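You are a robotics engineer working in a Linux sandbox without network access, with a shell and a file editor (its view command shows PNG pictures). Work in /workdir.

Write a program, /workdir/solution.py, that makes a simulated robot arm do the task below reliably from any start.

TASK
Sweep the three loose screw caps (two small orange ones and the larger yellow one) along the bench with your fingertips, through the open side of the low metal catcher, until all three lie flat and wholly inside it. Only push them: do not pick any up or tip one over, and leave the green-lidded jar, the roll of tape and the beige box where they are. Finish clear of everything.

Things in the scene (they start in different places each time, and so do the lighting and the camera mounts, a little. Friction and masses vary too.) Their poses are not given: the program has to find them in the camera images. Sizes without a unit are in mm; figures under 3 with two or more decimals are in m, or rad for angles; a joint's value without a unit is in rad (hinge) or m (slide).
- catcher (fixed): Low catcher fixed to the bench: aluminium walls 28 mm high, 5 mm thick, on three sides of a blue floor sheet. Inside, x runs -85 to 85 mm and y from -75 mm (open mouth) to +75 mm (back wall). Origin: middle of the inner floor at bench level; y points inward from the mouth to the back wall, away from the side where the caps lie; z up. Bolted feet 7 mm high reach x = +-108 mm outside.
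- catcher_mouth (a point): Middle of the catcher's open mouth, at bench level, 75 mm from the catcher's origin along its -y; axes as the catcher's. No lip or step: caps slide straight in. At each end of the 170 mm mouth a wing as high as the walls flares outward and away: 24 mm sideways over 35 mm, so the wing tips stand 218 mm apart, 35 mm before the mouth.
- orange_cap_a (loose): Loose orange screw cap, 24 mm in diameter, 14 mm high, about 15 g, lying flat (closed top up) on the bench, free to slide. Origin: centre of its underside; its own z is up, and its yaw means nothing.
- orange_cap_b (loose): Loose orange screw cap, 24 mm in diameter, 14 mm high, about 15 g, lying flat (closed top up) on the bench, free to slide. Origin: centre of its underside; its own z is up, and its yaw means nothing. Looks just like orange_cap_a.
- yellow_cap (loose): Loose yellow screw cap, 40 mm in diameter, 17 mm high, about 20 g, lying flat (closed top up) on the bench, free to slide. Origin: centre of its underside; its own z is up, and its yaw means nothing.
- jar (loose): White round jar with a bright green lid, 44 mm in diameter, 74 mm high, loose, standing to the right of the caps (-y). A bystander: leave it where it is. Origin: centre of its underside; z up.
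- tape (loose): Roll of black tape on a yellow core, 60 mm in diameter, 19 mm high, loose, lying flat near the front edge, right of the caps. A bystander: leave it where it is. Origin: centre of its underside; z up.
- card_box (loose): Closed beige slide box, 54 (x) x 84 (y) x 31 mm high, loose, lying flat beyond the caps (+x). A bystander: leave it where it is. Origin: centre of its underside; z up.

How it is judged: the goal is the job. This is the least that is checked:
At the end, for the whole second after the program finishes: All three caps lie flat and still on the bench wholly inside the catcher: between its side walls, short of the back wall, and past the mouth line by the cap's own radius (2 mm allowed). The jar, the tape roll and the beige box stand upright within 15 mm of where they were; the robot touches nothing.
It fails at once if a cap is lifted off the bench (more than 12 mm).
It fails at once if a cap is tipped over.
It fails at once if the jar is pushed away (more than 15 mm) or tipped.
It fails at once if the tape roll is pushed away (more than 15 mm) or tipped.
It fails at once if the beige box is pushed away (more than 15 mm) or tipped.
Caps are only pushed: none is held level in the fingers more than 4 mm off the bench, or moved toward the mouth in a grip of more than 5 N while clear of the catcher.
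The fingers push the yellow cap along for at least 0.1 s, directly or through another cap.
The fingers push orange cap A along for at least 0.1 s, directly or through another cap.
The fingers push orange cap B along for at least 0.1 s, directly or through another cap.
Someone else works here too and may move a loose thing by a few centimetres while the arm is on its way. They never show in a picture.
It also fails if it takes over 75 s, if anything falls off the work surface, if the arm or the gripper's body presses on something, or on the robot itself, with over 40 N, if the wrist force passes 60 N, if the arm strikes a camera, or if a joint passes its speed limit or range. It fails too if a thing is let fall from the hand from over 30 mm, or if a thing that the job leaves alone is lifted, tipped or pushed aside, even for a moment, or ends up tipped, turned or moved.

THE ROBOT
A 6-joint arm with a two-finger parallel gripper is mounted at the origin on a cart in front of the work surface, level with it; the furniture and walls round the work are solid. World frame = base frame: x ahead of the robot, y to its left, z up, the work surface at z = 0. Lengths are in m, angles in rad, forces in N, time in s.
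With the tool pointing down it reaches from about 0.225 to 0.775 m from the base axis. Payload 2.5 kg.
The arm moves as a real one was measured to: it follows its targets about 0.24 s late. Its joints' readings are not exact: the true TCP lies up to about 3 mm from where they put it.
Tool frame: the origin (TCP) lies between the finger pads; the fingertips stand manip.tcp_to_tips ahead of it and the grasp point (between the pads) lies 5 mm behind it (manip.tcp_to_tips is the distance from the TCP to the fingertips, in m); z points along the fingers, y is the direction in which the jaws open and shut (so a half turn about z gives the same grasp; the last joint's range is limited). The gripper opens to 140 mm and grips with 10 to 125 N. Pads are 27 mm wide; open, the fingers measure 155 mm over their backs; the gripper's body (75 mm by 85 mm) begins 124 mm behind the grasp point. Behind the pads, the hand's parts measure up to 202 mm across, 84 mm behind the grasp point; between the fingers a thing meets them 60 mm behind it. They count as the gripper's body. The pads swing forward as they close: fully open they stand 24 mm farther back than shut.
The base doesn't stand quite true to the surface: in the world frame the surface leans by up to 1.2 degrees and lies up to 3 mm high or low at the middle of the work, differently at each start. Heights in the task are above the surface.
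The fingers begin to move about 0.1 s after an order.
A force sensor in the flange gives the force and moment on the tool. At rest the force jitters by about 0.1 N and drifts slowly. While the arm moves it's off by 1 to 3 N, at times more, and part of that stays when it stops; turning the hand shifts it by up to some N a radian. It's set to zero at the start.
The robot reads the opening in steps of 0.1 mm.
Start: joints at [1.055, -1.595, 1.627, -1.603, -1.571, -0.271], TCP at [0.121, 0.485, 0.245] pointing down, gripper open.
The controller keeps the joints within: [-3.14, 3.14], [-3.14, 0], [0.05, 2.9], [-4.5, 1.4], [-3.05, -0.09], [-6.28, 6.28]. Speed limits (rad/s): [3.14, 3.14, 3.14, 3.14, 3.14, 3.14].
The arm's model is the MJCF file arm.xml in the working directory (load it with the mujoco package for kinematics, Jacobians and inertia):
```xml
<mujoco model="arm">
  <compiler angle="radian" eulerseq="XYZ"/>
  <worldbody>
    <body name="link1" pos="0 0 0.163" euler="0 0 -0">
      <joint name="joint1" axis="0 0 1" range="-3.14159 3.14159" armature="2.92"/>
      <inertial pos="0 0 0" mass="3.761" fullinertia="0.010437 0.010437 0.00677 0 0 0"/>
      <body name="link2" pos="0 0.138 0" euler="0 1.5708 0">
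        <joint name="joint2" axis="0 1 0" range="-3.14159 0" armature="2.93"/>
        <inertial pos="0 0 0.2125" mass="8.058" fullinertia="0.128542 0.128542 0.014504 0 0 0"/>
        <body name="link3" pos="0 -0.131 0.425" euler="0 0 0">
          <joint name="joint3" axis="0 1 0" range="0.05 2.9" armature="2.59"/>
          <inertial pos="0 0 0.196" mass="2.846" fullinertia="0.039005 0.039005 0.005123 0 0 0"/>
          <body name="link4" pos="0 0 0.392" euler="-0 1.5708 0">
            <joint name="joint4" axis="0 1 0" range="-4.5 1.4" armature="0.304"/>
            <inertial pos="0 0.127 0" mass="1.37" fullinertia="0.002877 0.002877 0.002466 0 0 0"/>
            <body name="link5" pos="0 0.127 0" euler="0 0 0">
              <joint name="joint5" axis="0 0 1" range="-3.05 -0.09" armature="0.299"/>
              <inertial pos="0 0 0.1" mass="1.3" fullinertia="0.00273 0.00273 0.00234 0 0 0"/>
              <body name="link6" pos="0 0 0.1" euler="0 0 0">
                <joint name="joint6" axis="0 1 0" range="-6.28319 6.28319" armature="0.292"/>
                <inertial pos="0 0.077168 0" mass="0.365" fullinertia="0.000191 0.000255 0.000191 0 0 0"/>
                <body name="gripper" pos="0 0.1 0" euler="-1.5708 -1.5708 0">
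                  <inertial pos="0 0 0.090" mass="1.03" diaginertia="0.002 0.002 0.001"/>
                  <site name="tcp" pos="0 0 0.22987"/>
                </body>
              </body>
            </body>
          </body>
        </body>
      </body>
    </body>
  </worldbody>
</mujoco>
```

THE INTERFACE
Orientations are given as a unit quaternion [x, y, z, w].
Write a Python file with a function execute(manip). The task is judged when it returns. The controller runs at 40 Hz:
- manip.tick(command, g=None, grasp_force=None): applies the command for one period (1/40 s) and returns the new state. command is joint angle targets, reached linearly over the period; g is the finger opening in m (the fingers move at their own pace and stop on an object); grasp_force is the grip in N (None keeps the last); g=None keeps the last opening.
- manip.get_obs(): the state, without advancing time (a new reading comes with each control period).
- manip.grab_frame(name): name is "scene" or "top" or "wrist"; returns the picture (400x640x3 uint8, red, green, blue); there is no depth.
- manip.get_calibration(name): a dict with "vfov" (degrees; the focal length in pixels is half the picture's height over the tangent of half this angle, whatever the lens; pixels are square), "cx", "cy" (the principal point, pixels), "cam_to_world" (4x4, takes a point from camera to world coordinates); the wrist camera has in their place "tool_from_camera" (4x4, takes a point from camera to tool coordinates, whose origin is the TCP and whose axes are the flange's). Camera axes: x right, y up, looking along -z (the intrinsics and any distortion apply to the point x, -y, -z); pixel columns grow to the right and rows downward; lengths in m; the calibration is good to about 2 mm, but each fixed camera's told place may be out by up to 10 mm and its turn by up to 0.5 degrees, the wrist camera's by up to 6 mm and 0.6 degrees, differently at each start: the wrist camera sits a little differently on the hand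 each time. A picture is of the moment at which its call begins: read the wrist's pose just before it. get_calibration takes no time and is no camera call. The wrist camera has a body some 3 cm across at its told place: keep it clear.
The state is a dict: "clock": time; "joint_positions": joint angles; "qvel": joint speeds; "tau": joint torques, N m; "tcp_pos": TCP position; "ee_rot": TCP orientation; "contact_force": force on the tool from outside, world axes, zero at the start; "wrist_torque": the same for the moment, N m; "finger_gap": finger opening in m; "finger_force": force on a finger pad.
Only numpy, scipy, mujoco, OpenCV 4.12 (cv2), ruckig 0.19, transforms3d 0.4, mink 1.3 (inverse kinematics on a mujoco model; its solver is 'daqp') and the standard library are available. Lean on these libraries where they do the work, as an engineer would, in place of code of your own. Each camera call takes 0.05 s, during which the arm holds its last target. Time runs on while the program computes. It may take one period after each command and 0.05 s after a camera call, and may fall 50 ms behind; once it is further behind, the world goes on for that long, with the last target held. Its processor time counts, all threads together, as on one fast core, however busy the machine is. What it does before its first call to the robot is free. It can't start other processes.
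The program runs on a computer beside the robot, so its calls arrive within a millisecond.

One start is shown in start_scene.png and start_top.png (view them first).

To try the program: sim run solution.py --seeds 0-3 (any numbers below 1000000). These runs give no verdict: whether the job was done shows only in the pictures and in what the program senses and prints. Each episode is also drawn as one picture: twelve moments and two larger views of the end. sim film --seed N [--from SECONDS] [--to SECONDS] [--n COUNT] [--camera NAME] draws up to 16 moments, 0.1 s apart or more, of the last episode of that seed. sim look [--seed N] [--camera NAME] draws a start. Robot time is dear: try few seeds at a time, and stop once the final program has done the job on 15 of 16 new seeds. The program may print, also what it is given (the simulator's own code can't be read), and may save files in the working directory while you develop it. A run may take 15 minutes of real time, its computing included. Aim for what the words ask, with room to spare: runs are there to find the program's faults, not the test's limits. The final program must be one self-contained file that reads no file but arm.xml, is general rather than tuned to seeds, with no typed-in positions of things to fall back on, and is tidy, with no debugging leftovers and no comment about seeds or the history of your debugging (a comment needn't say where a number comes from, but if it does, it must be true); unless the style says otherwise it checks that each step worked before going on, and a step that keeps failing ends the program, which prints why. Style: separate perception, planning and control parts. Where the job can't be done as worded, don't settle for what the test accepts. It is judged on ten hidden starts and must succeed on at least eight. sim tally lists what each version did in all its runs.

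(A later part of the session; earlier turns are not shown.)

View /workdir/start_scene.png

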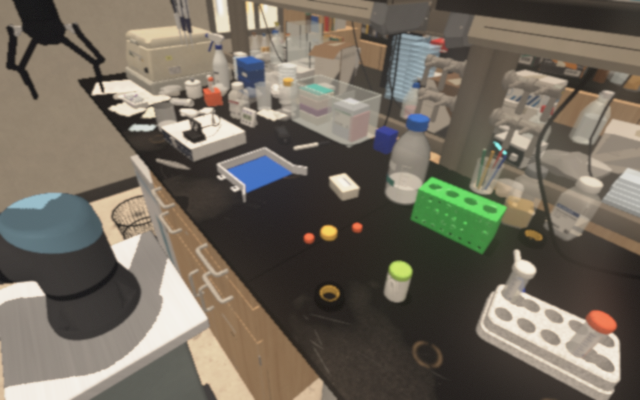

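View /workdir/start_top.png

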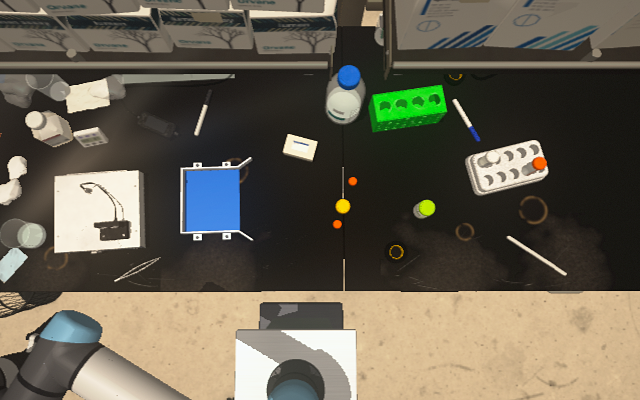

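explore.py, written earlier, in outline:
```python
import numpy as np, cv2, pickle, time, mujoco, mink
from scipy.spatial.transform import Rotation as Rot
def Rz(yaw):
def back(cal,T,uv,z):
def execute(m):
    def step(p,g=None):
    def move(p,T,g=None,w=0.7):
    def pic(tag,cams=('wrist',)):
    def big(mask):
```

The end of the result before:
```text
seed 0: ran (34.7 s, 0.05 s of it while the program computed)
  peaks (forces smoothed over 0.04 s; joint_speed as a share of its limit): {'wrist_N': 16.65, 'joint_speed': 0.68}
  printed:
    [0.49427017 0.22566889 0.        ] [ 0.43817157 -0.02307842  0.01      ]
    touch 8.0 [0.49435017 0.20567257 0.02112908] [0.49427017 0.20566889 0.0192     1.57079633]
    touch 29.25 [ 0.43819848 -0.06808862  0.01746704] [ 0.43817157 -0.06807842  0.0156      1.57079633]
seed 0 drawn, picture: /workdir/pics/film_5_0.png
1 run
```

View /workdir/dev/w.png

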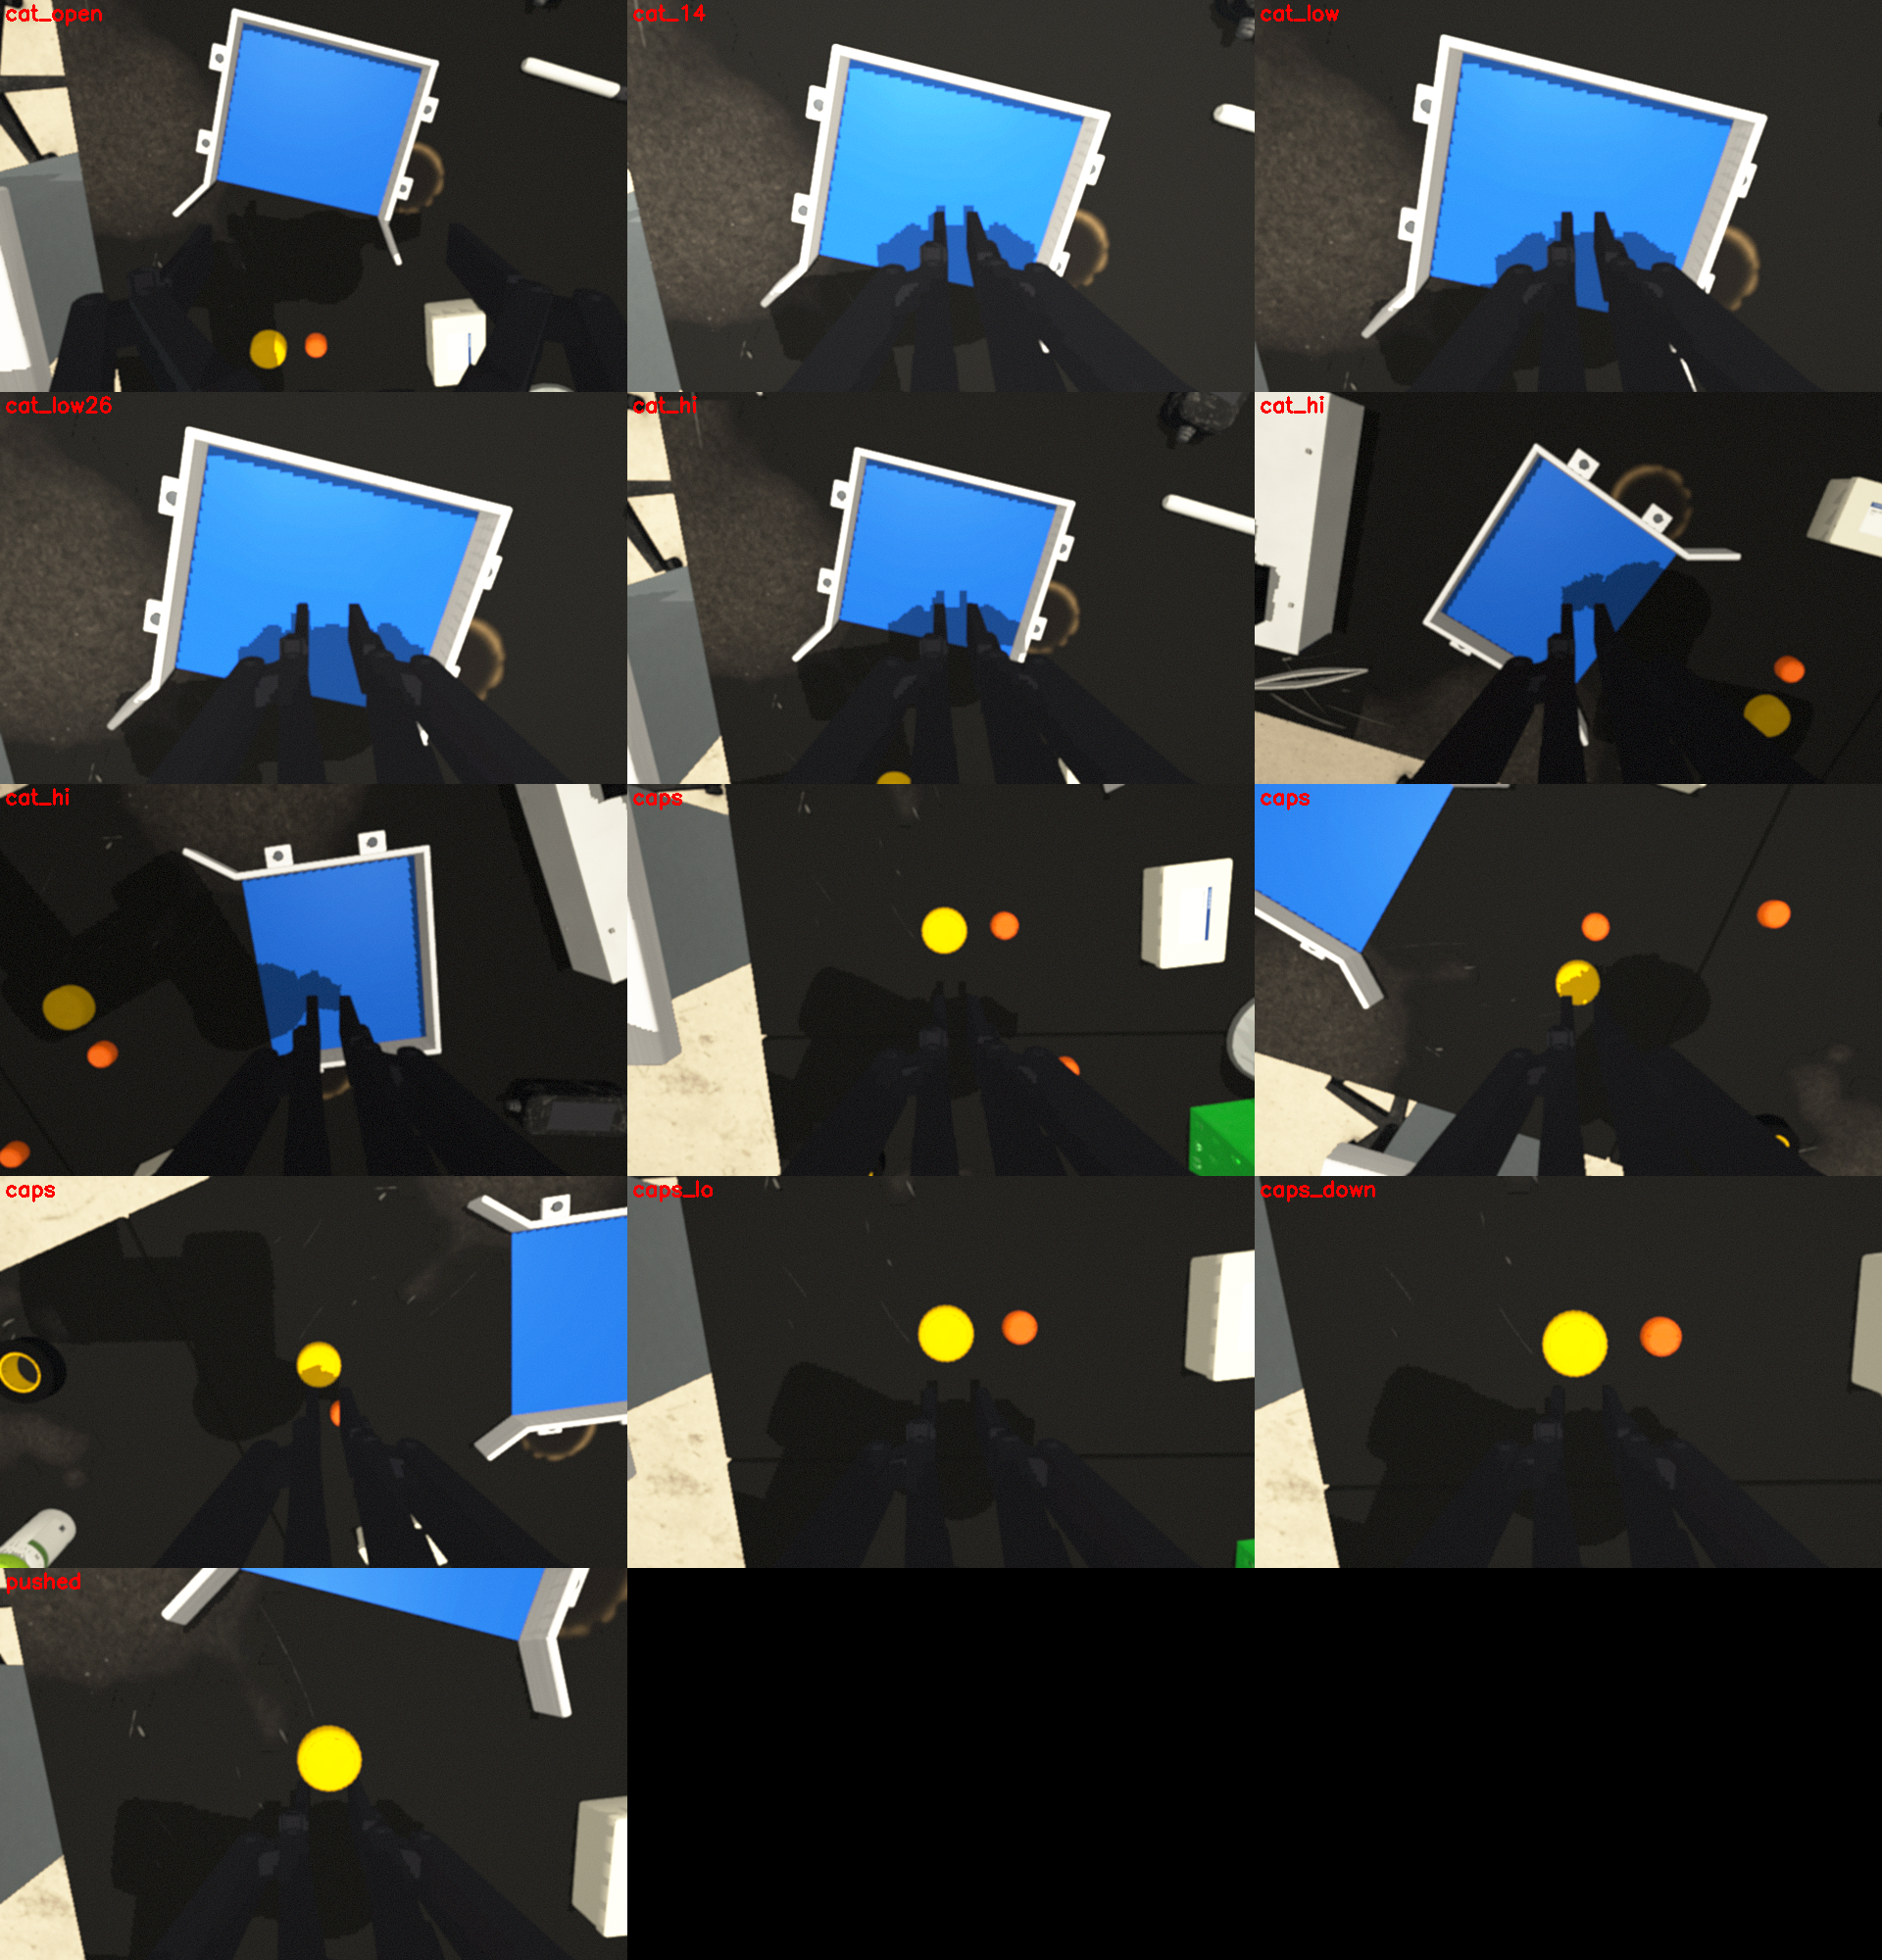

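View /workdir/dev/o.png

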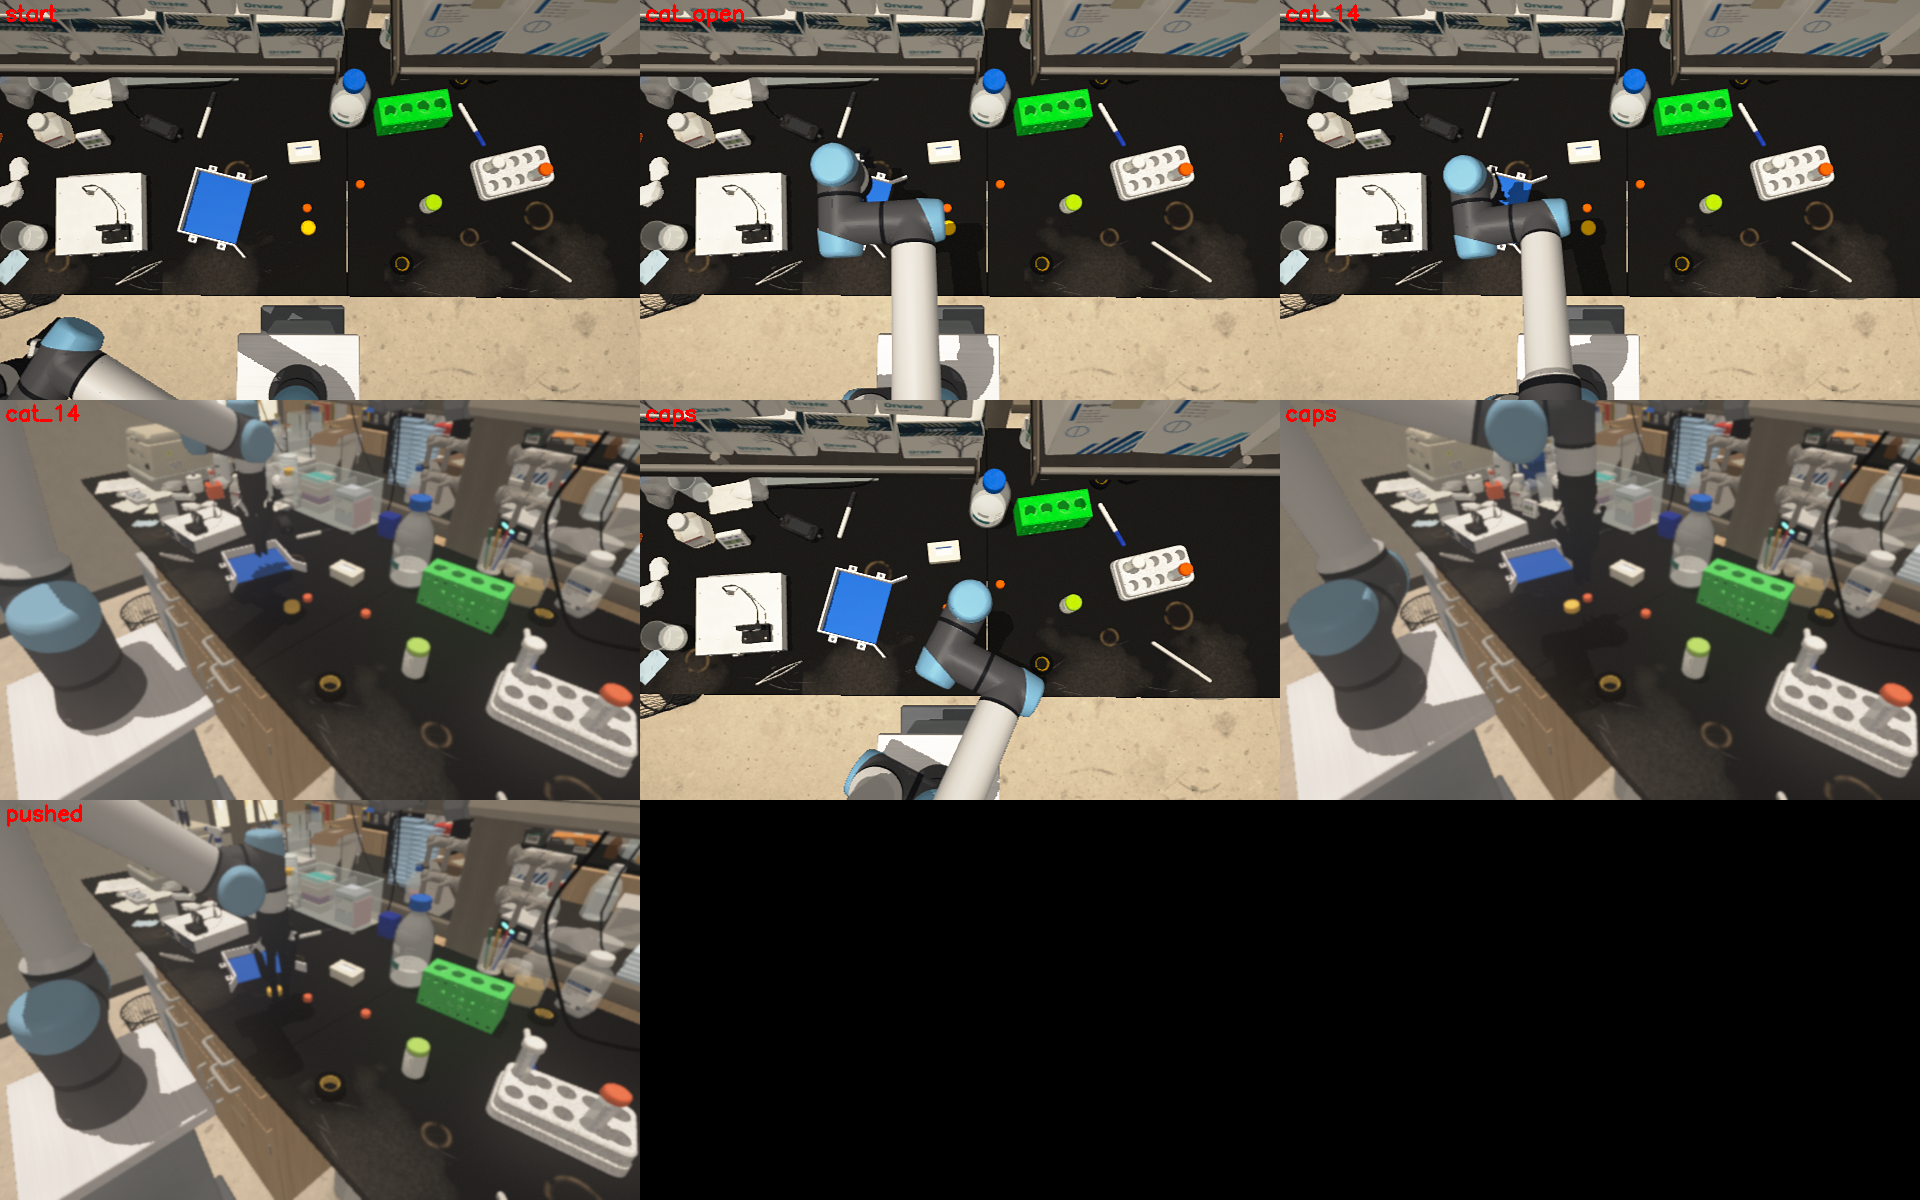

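```bash
cd /workdir; cat > dev/a.py <<'E'
import pickle,cv2,numpy as np,sys
sys.path.insert(0,'.')
from scipy.spatial.transform import Rotation as Rot
np.set_printoptions(precision=4,suppress=True,linewidth=150)
cal,log,pics=pickle.load(open('dev/explore.pkl','rb'))
from explore import back
for t0 in (8.0,29.25):
  for p,o in log:
    if t0-.3<o['clock']<t0+.6: print(round(o['clock'],3),round(p[2]*1e3,2),round(o['tcp_pos'][2]*1e3,2),o['contact_force'],o['finger_gap'])
for p,o in log[::12]: print(round(o['clock'],2),(o['tcp_pos']-p[:3])*1e3,o['contact_force'],o['finger_gap'])
W=cal['wrist']
for tag,c,o,im in pics:
    if c!='wrist':continue
    T=np.eye(4);T[:3,:3]=Rot.from_quat(o['ee_rot']).as_matrix();T[:3,3]=o['tcp_pos'];T=T@W['tool_from_camera']
    hsv=cv2.cvtColor(im,cv2.COLOR_RGB2HSV)
    m=cv2.inRange(hsv,(95,120,70),(125,255,255)); cs=cv2.findContours(m,0,1)[0]
    if tag[:3]=='cat': print(tag,cv2.minAreaRect((back(W,T,max(cs,key=cv2.contourArea)[:,0],.007)[:,:2]*1e3).astype('f4')))
    m=cv2.inRange(hsv,(3,150,90),(35,255,255)); n,l,st,ce=cv2.connectedComponentsWithStats(m)
    for i in range(1,n):
        if st[i,4]>200: print('   ',tag,st[i,4],back(W,T,ce[i],.012)[0],np.median(hsv[l==i],0),np.percentile(hsv[l==i][:,0],[3,97]))
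f=200/np.tan(np.radians(W['vfov'])/2)
ims=[]
for tag,c,o,im in pics:
    if c=='wrist' and tag in('cat_14','cat_low','cat_low26','pushed'):
        z=cv2.resize(im[160:280,270:390,::-1],None,fx=6,fy=6,interpolation=cv2.INTER_NEAREST)
        for s in(-1,1):
          for y in (0,.0075):
            for zz in (.014,-.02):
              q=np.linalg.inv(W['tool_from_camera'])@[.0135,s*(o['finger_gap']/2+y),zz,1]
              u,v=W['cx']+f*q[0]/-q[2],W['cy']-f*q[1]/-q[2]
              cv2.circle(z,(int((u-270+.5)*6),int((v-160+.5)*6)),3,(0,0,255),-1)
        ims.append((255*(z/255.)**.6).astype('u1'))
cv2.imwrite('dev/z.png',np.vstack([np.hstack(ims[:2]),np.hstack(ims[2:])]))
E
python dev/a.py
```

View /workdir/dev/z.png

```text
7.725 21.4 23.25 [-2.659   0.5796 -0.118 ] 0.014065
7.75 21.2 23.05 [-2.5645  0.6996 -0.1611] 0.014065
7.775 21.0 22.85 [-2.3208  0.8207 -0.0284] 0.014065
7.8 20.8 22.65 [-2.0804  0.9418 -0.0173] 0.014065
7.825 20.6 22.46 [-2.362   0.6725 -0.1238] 0.014065
7.85 20.4 22.26 [-2.2676  0.5173  0.039 ] 0.014065
7.875 20.2 22.06 [-2.2067  0.9036 -0.0419] 0.014065
7.9 20.0 21.85 [-2.4386  0.8532  0.1452] 0.014065
7.925 19.8 21.66 [-2.328   0.8275  0.3309] 0.014065
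7.95 19.6 21.46 [-2.3249  0.6527  0.1085] 0.014065
7.975 19.4 21.23 [-2.8604  0.266   0.6076] 0.014065
8.0 19.2 21.13 [-4.6353 -0.1528  7.1467] 0.014065
8.025 25.13 21.08 [-6.9168 -1.042  11.9986] 0.014065
8.05 25.13 21.04 [-8.4515 -0.9513 15.5508] 0.014065
8.075 25.13 21.1 [-7.2796 -0.5401 11.8441] 0.014065
8.1 25.13 21.23 [-3.6163  0.5244  2.485 ] 0.01392
8.125 25.13 21.42 [-2.6276  0.6007 -0.1312] 0.014065
8.15 25.13 21.74 [-2.7212  0.537   0.029 ] 0.014065
8.175 25.13 22.14 [-2.5878  0.7364  0.093 ] 0.014065
8.2 25.13 22.53 [-2.6232  0.4066  0.1076] 0.014065
8.225 25.13 22.92 [-2.7341  0.323   0.5165] 0.014065
8.25 25.13 23.26 [-2.7266 -0.0668  0.4543] 0.014065
8.275 25.13 23.57 [-2.5564  0.4025  0.0559] 0.014065
8.3 25.13 23.82 [-2.5117  0.2353  0.0651] 0.014065
8.325 25.13 24.05 [-2.8532 -0.4088  0.4323] 0.014065
8.35 25.13 24.24 [-3.1093 -0.1347  0.6798] 0.014065
8.375 25.13 24.41 [-2.7867  0.0327 -0.2761] 0.014065
8.4 25.13 24.53 [-2.9213 -0.018   0.2224] 0.014065
8.425 25.13 24.65 [-2.8191  0.0986  0.0848] 0.014065
8.45 25.13 24.72 [-2.9163  0.4186  0.5332] 0.014065
8.475 25.13 24.8 [-2.8844  0.116   0.3878] 0.014065
8.5 25.13 24.88 [-2.552   0.3964  0.0903] 0.014065
8.525 25.13 24.91 [-3.0647  0.2791  0.1266] 0.014065
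8.55 25.13 24.96 [-2.9908  0.2789 -0.0333] 0.014065
8.575 25.13 24.98 [-2.8391  0.1028  0.0058] 0.014065
28.975 17.8 19.66 [-2.517   0.9152  0.2933] 0.025955
29.0 17.6 19.46 [-2.1864  0.3944  0.5509] 0.025955
29.025 17.4 19.25 [-2.6445  0.9599  0.5572] 0.025955
29.05 17.2 19.06 [-2.9655  0.678   0.3528] 0.025955
29.075 17.0 18.85 [-2.3202  0.2209  0.2993] 0.025955
29.1 16.8 18.66 [-2.7235  0.3387  0.4733] 0.025955
29.125 16.6 18.46 [-2.4124  0.3709  0.5318] 0.025955
29.15 16.4 18.25 [-2.4699 -0.0039  0.2901] 0.025955
29.175 16.2 18.06 [-2.6144  0.0163  0.3657] 0.025955
29.2 16.0 17.85 [-2.7163 -0.1012  0.4939] 0.025955
29.225 15.8 17.65 [-3.1515 -0.2837  0.0149] 0.025955
29.25 15.6 17.47 [-4.2485  1.0122  6.6833] 0.025955
29.275 21.47 17.4 [-7.7476  2.1775 14.9215] 0.025955
29.3 21.47 17.37 [-10.0548   3.3479  20.6328] 0.025955
29.325 21.47 17.42 [-8.691   2.3335 15.8745] 0.025955
29.35 21.47 17.57 [-3.9795  0.9409  2.6824] 0.025955
29.375 21.47 17.76 [-3.0039  0.1385 -0.2281] 0.025955
29.4 21.47 18.11 [-2.9253  0.0631 -0.0074] 0.025955
29.425 21.47 18.5 [-2.7919  0.3426  0.1706] 0.025955
29.45 21.47 18.9 [-2.8877  0.4165  0.0306] 0.025955
29.475 21.47 19.28 [-2.3654  0.3996 -0.2453] 0.025955
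29.5 21.47 19.63 [-2.8673  0.839   0.1643] 0.025955
29.525 21.47 19.93 [-2.9161  0.7424 -0.4   ] 0.025955
29.55 21.47 20.18 [-2.9516  0.613  -0.3649] 0.025955
29.575 21.47 20.4 [-3.2138  0.3821 -0.2463] 0.025955
29.6 21.47 20.58 [-3.0633  0.4124 -0.3892] 0.025955
29.625 21.47 20.73 [-2.8756  0.6845 -0.6229] 0.025955
29.65 21.47 20.88 [-2.7173  0.4465 -0.7895] 0.025955
29.675 21.47 20.98 [-2.9417  0.3511 -0.4595] 0.025955
29.7 21.47 21.07 [-2.5418  0.3195 -0.7733] 0.025955
29.725 21.47 21.14 [-2.6632  0.5387 -0.2849] 0.025955
29.75 21.47 21.19 [-2.4815  0.7381 -0.3572] 0.025955
29.775 21.47 21.26 [-2.9107  0.6853 -0.2268] 0.025955
29.8 21.47 21.3 [-2.9732  0.4359 -0.1719] 0.025955
29.825 21.47 21.33 [-2.6826  0.702  -0.1249] 0.025955
0.07 [-0.0048  0.0013  0.0072] [-0.0359  0.0288 -0.1906] 0.14007
0.38 [-8.197   7.0366  2.1013] [-0.8455  0.4389  0.7517] 0.14007
0.68 [-33.2529  28.845    8.6   ] [-2.3089  1.2173  0.3338] 0.14007
0.97 [-58.1965  51.8206  15.3653] [-2.5231  0.4611 -0.4143] 0.14007
1.27 [-69.0099  63.2213  18.3225] [-2.292   0.4507  0.1863] 0.14007
1.57 [-61.0347  56.8366  16.264 ] [-2.3617  0.7851 -0.1064] 0.14007
1.88 [-37.6881  34.9508  10.1394] [-1.7315  0.0131 -0.2306] 0.14007
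2.17 [-11.5544  10.5758   3.0713] [-3.0475  0.179  -0.2954] 0.14007
2.48 [-1.2526  1.1122  0.2974] [-3.0221  0.3717 -0.5261] 0.14007
2.77 [-0.1106  0.1026  0.0224] [-2.6924  0.1781 -0.5722] 0.14007
3.17 [ 0.0124 -0.206   0.4683] [-2.7065  0.3911 -0.695 ] 0.13601
3.48 [ 0.0617 -4.3376  9.822 ] [-2.9573  0.4246  0.2697] 0.06148
3.77 [ 0.2174 -9.7901 22.0683] [-2.6441 -0.4305  0.7123] 0.014065
4.08 [  0.3006 -10.3078  23.2061] [-2.4278 -0.0517  0.6891] 0.014065
4.38 [ 0.1104 -5.2897 11.8308] [-3.3321  0.7967 -0.2273] 0.014065
4.67 [-0.0194 -0.796   1.7614] [-3.0749  0.2362 -0.2856] 0.014065
4.97 [-0.0013 -0.0713  0.1671] [-2.9453  0.0819 -0.3105] 0.014065
5.42 [-0.0036 -0.0025  0.0135] [-3.0119  0.0353  0.0408] 0.014065
5.72 [0.0711 0.0104 8.7797] [-2.3632 -0.2812  0.7616] 0.014065
6.03 [ 0.1146  0.0063 13.3581] [-2.79    0.8915  0.5627] 0.014065
6.33 [-0.0406 -0.0118  2.4752] [-2.9509  0.0864  0.325 ] 0.014065
6.62 [-0.0004  0.0002  0.2405] [-3.075   0.4226  0.4035] 0.014065
6.92 [ 0.0003 -0.01    0.2165] [-2.8432  0.8103  0.0457] 0.014065
7.22 [0.0014 0.0045 1.6585] [-2.7921  0.7394  0.3029] 0.014065
7.53 [-0.0035  0.0038  1.8308] [-2.3474  0.4573  0.0115] 0.014065
7.83 [-0.0009  0.0104  1.8595] [-2.362   0.6725 -0.1238] 0.014065
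8.12 [-0.0024  0.0085 -3.7097] [-2.6276  0.6007 -0.1312] 0.014065
8.43 [ 0.0217  0.0097 -0.4831] [-2.8191  0.0986  0.0848] 0.014065
8.72 [ 0.0073 -0.0027 -0.0383] [-2.6592  0.2759  0.028 ] 0.014065
9.07 [-0.0003  0.0003  0.0061] [-2.7801  0.2351  0.1473] 0.025955
9.38 [-0.0053 -0.0045 -0.0013] [-2.6477  0.3129  0.1223] 0.025955
9.68 [-0.0033  0.0101  0.0061] [-3.0524 -0.0011  0.0281] 0.025955
10.03 [ -0.0745  -0.0189 -11.1528] [-3.1489  0.6291 -1.3404] 0.014065
10.32 [  0.1276   0.0019 -35.5263] [-2.4022  0.3594 -0.49  ] 0.014065
10.62 [  0.6112   0.0912 -23.6518] [-2.1095 -0.2883  0.4707] 0.014065
10.93 [ 0.2109  0.0406 -3.1825] [-2.7736  0.1362 -0.5243] 0.014065
11.22 [ 0.0276  0.0105 -0.2634] [-2.6964  0.212  -0.5736] 0.014065
11.57 [ 0.0048 -0.0013 -0.0075] [-3.1182  0.1669 -0.6853] 0.014065
11.88 [0.0038 0.0008 0.0046] [-2.5836 -0.173  -0.8169] 0.014065
12.18 [-0.0007  0.0042  0.0034] [ 0.5423 -0.1386 -1.0667] 0.014065
12.47 [-0.0008  0.0002  0.0114] [ 4.2251 -1.5929  0.4965] 0.014065
12.78 [ 0.0076 -0.0112  0.0064] [ 7.1993 -4.4198 -0.8305] 0.014065
13.07 [-0.0029  0.0079 -0.001 ] [ 8.1309 -5.8592 -0.4973] 0.014065
13.38 [ 0.0002 -0.006  -0.0073] [ 7.8048 -6.0702 -0.3393] 0.014065
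13.72 [0.0095 0.0034 0.012 ] [ 7.079  -6.2246 -0.1975] 0.014065
14.03 [-0.0099  0.0006 -0.0079] [ 6.8412 -5.3913 -0.4478] 0.014065
14.32 [ 0.0146 -0.0039  0.0132] [ 5.7041 -2.6243 -0.6721] 0.014065
14.62 [-0.0013  0.0001  0.0052] [ 0.4665 -0.6177 -0.6093] 0.014065
14.93 [0.0077 0.0014 0.0058] [-5.9235 -1.2377 -1.1191] 0.014065
15.22 [0.0018 0.0068 0.0108] [-10.3242  -3.2777  -0.1148] 0.014065
15.53 [ 0.0057 -0.0092  0.0064] [-12.3728  -6.6688  -0.6438] 0.014065
15.82 [-0.0007 -0.0038  0.0052] [-12.0023  -6.7537  -0.6223] 0.014065
16.12 [0.0018 0.0068 0.0108] [-11.9236  -6.619   -0.6421] 0.014065
16.48 [0.3602 1.5019 0.0299] [-12.2091  -6.3175  -0.4065] 0.014065
16.77 [ 3.7064 18.2944 -0.0578] [-12.4006  -6.011   -0.1101] 0.014065
17.07 [ 9.0353 42.3161  0.078 ] [-10.681   -5.2687   0.8727] 0.014065
17.38 [12.5468 56.024   0.2329] [-10.1158  -3.0989  -1.3476] 0.014065
17.68 [11.8276 51.234   0.1795] [-8.3458  0.6014 -0.2774] 0.014065
17.98 [ 7.222  30.6162  0.1336] [-5.5293  0.6704  0.829 ] 0.014065
18.27 [1.8778 7.9516 0.0148] [-3.0448 -0.0628 -0.0947] 0.014065
18.57 [0.187  0.7817 0.0045] [-2.7842  0.5129  0.7416] 0.014065
18.88 [0.0158 0.0658 0.0026] [-2.8652  0.5146 -0.1084] 0.014065
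19.32 [ 0.0082 -0.8355  0.0077] [-2.6396  0.6086 -0.2768] 0.014065
19.62 [ 0.0082 -8.3578 -0.0028] [-1.6428  0.7852  0.0149] 0.014065
19.93 [  0.0523 -13.8734   0.0004] [ 1.3885 -1.1745  0.5331] 0.014065
20.23 [ 0.0634 -9.5443  0.0091] [ 4.7964 -3.2993 -0.3368] 0.014065
20.52 [ 0.0208 -1.8534  0.0142] [ 7.4804 -6.0831  0.0842] 0.014065
20.82 [-0.0024 -0.1641  0.0018] [ 7.4373 -6.2192  0.1643] 0.014065
21.12 [ 0.0015 -0.01    0.0062] [ 7.3758 -6.0711 -0.0385] 0.014065
21.48 [ 0.0048 -0.0048  0.0125] [ 7.4327 -5.7592  0.0689] 0.014065
21.77 [ 0.0053 -0.005   0.0068] [ 7.333  -4.2124 -0.1222] 0.014065
22.07 [0.0142 0.0044 0.0181] [ 4.4093 -2.5809  0.5759] 0.014065
22.38 [0.0008 0.0064 0.0018] [-1.4278  1.5431  0.1605] 0.014065
22.68 [-0.0049 -0.0065  0.0006] [-8.1916 -2.2705 -0.1747] 0.014065
22.98 [-0.0017 -0.0077 -0.0032] [-12.1795  -5.1339  -0.3284] 0.014065
23.27 [-0.0069  0.0039 -0.0006] [-12.4952  -6.5525  -0.2903] 0.014065
23.57 [-0.0043  0.0041  0.0006] [-12.1756  -7.1141   0.1162] 0.014065
23.88 [-0.0082  0.0109 -0.0056] [-12.306   -7.3366   0.8336] 0.014065
24.23 [0.0085 1.8433 2.4785] [-11.6557  -7.2654   0.6271] 0.025955
24.52 [ 0.0761  8.2957 11.1099] [-12.2692  -6.2653   1.0756] 0.025955
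24.82 [ 0.1862 12.1925 16.3149] [-9.9909 -2.5607 -1.3128] 0.025955
25.12 [ 0.1438  9.259  12.3671] [-6.6891 -0.9316 -0.3076] 0.025955
25.43 [0.0212 2.691  3.5946] [-3.6139  0.3612 -0.7044] 0.025955
25.73 [-0.0031  0.279   0.3556] [-3.2168  0.3679  0.8776] 0.025955
26.02 [-0.0038  0.0201  0.0326] [-3.067   0.631   0.7668] 0.025955
26.38 [0.0169 0.0017 2.2781] [-2.5529  0.3273  0.8876] 0.025955
26.68 [ 0.0852 -0.0423 14.0501] [-3.0066  0.8374  0.4157] 0.025955
26.98 [ 0.0318 -0.0215  7.2372] [-3.2103  0.3055  0.1814] 0.025955
27.27 [-0.0185  0.0035  0.7639] [-2.2677  0.5065 -0.0095] 0.025955
27.57 [-0.0059 -0.0028  0.0663] [-2.4169  0.6633  0.1511] 0.025955
27.88 [0.0133 0.0035 1.2238] [-2.6433  0.4686  0.2876] 0.025955
28.18 [ 0.0096 -0.0003  1.8029] [-2.7192  0.484   0.1874] 0.025955
28.48 [ 0.0006 -0.0003  1.8483] [-2.7981 -0.002   0.362 ] 0.025955
28.77 [-0.003  -0.0029  1.8505] [-2.6786  0.9734  0.1792] 0.025955
29.07 [-0.0015 -0.0005  1.8519] [-2.3202  0.2209  0.2993] 0.025955
29.38 [ 0.0044  0.006  -3.7025] [-3.0039  0.1385 -0.2281] 0.025955
29.68 [ 0.0277 -0.0093 -0.4894] [-2.9417  0.3511 -0.4595] 0.025955
29.98 [ 0.0041 -0.0021 -0.0385] [-2.7828  0.8793 -0.2321] 0.025955
30.32 [ 0.0066 -0.9972  0.0128] [-2.8401  0.3532 -0.4996] 0.025955
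30.62 [ 0.0091 -5.6015  0.0008] [-3.0085 -0.2999 -0.2795] 0.025955
30.93 [  0.0346 -11.5235   0.0133] [-2.9062 -0.4332  0.5006] 0.025955
31.23 [  0.0801 -15.8615   0.0089] [-1.8904  0.0101  0.0736] 0.025955
31.52 [  0.1326 -16.861    0.0133] [-2.8863  0.1214  0.1853] 0.025955
31.82 [  0.1217 -14.1633   0.0219] [-2.0155  0.7512  0.0568] 0.025955
32.12 [ 0.0679 -8.7519  0.0173] [-2.8186  0.3634  0.4961] 0.025955
32.42 [ 0.0257 -3.0156  0.0123] [-2.6051  0.2084  0.176 ] 0.025955
32.73 [ 0.0212 -0.3833  0.021 ] [-2.6996 -0.1629  0.6018] 0.025955
33.02 [ 0.0079 -0.0494  0.0196] [-2.8322 -0.0878  0.2998] 0.025955
cat_open ((486.54571533203125, 219.38912963867188), (152.07675170898438, 171.20423889160156), 76.79338836669922)
    cat_open 1219 [ 0.4342 -0.0314  0.012 ] [ 23. 255. 188.] [22. 29.]
    cat_open 501 [ 0.4881 -0.026   0.012 ] [ 12. 221. 252.] [ 8. 14.]
cat_14 ((487.44757080078125, 219.60118103027344), (152.26734924316406, 171.6664581298828), 76.80441284179688)
cat_low ((487.707275390625, 219.6998291015625), (152.4508514404297, 171.93116760253906), 76.75980377197266)
cat_low26 ((487.7073974609375, 219.66513061523438), (152.5347137451172, 171.9129638671875), 76.77311706542969)
cat_hi ((487.15350341796875, 219.28707885742188), (152.01332092285156, 171.31649780273438), 76.77671813964844)
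    cat_hi 351 [ 0.4353 -0.014   0.012 ] [ 23. 255. 181.] [22. 23.]
cat_hi ((483.4754943847656, 223.03945922851562), (151.57785034179688, 171.65927124023438), 76.8311767578125)
    cat_hi 661 [ 0.486  -0.0214  0.012 ] [ 10. 231. 216.] [ 8. 11.]
    cat_hi 1407 [ 0.4332 -0.0269  0.012 ] [ 23. 255. 139.] [22. 23.]
cat_hi ((492.0057373046875, 221.37298583984375), (151.8076934814453, 172.1315460205078), 76.69566345214844)
    cat_hi 1864 [ 0.4389 -0.0309  0.012 ] [ 23.  255.  147.5] [22. 23.]
    cat_hi 679 [ 0.4932 -0.0257  0.012 ] [ 11. 229. 228.] [ 8. 12.]
    cat_hi 637 [ 0.5618 -0.1709  0.012 ] [ 11. 233. 202.] [ 8. 11.]
    caps 1827 [ 0.4319 -0.029   0.012 ] [ 29. 255. 255.] [21. 29.]
    caps 703 [ 0.4856 -0.0246  0.012 ] [ 13. 219. 255.] [ 8. 15.]
    caps 220 [ 0.557  -0.1615  0.012 ] [ 10. 222. 225.] [ 7. 14.]
    caps 835 [ 0.5508 -0.1643  0.012 ] [ 13. 219. 255.] [ 8. 15.]
    caps 695 [ 0.4831 -0.0218  0.012 ] [ 14. 216. 255.] [ 7. 16.]
    caps 1630 [ 0.43  -0.026  0.012] [ 23. 255. 200.] [21. 29.]
    caps 1717 [ 0.4364 -0.027   0.012 ] [ 25. 255. 250.] [21. 29.]
    caps 1076 [ 0.3431 -0.2909  0.012 ] [ 23. 255. 187.] [21. 25.]
    caps 225 [ 0.4873 -0.0295  0.012 ] [ 10. 219. 230.] [ 7. 15.]
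    caps_lo 2704 [ 0.4323 -0.0288  0.012 ] [ 29. 255. 255.] [21. 29.]
    caps_lo 1045 [ 0.4861 -0.0243  0.012 ] [ 14. 219. 255.] [ 8. 15.]
    caps_down 3683 [ 0.4327 -0.0287  0.012 ] [ 29. 255. 255.] [21. 30.]
    caps_down 1430 [ 0.4864 -0.024   0.012 ] [ 14. 217. 255.] [ 8. 16.]
    pushed 3621 [0.4385 0.0565 0.012 ] [ 29. 255. 255.] [21. 29.]
```

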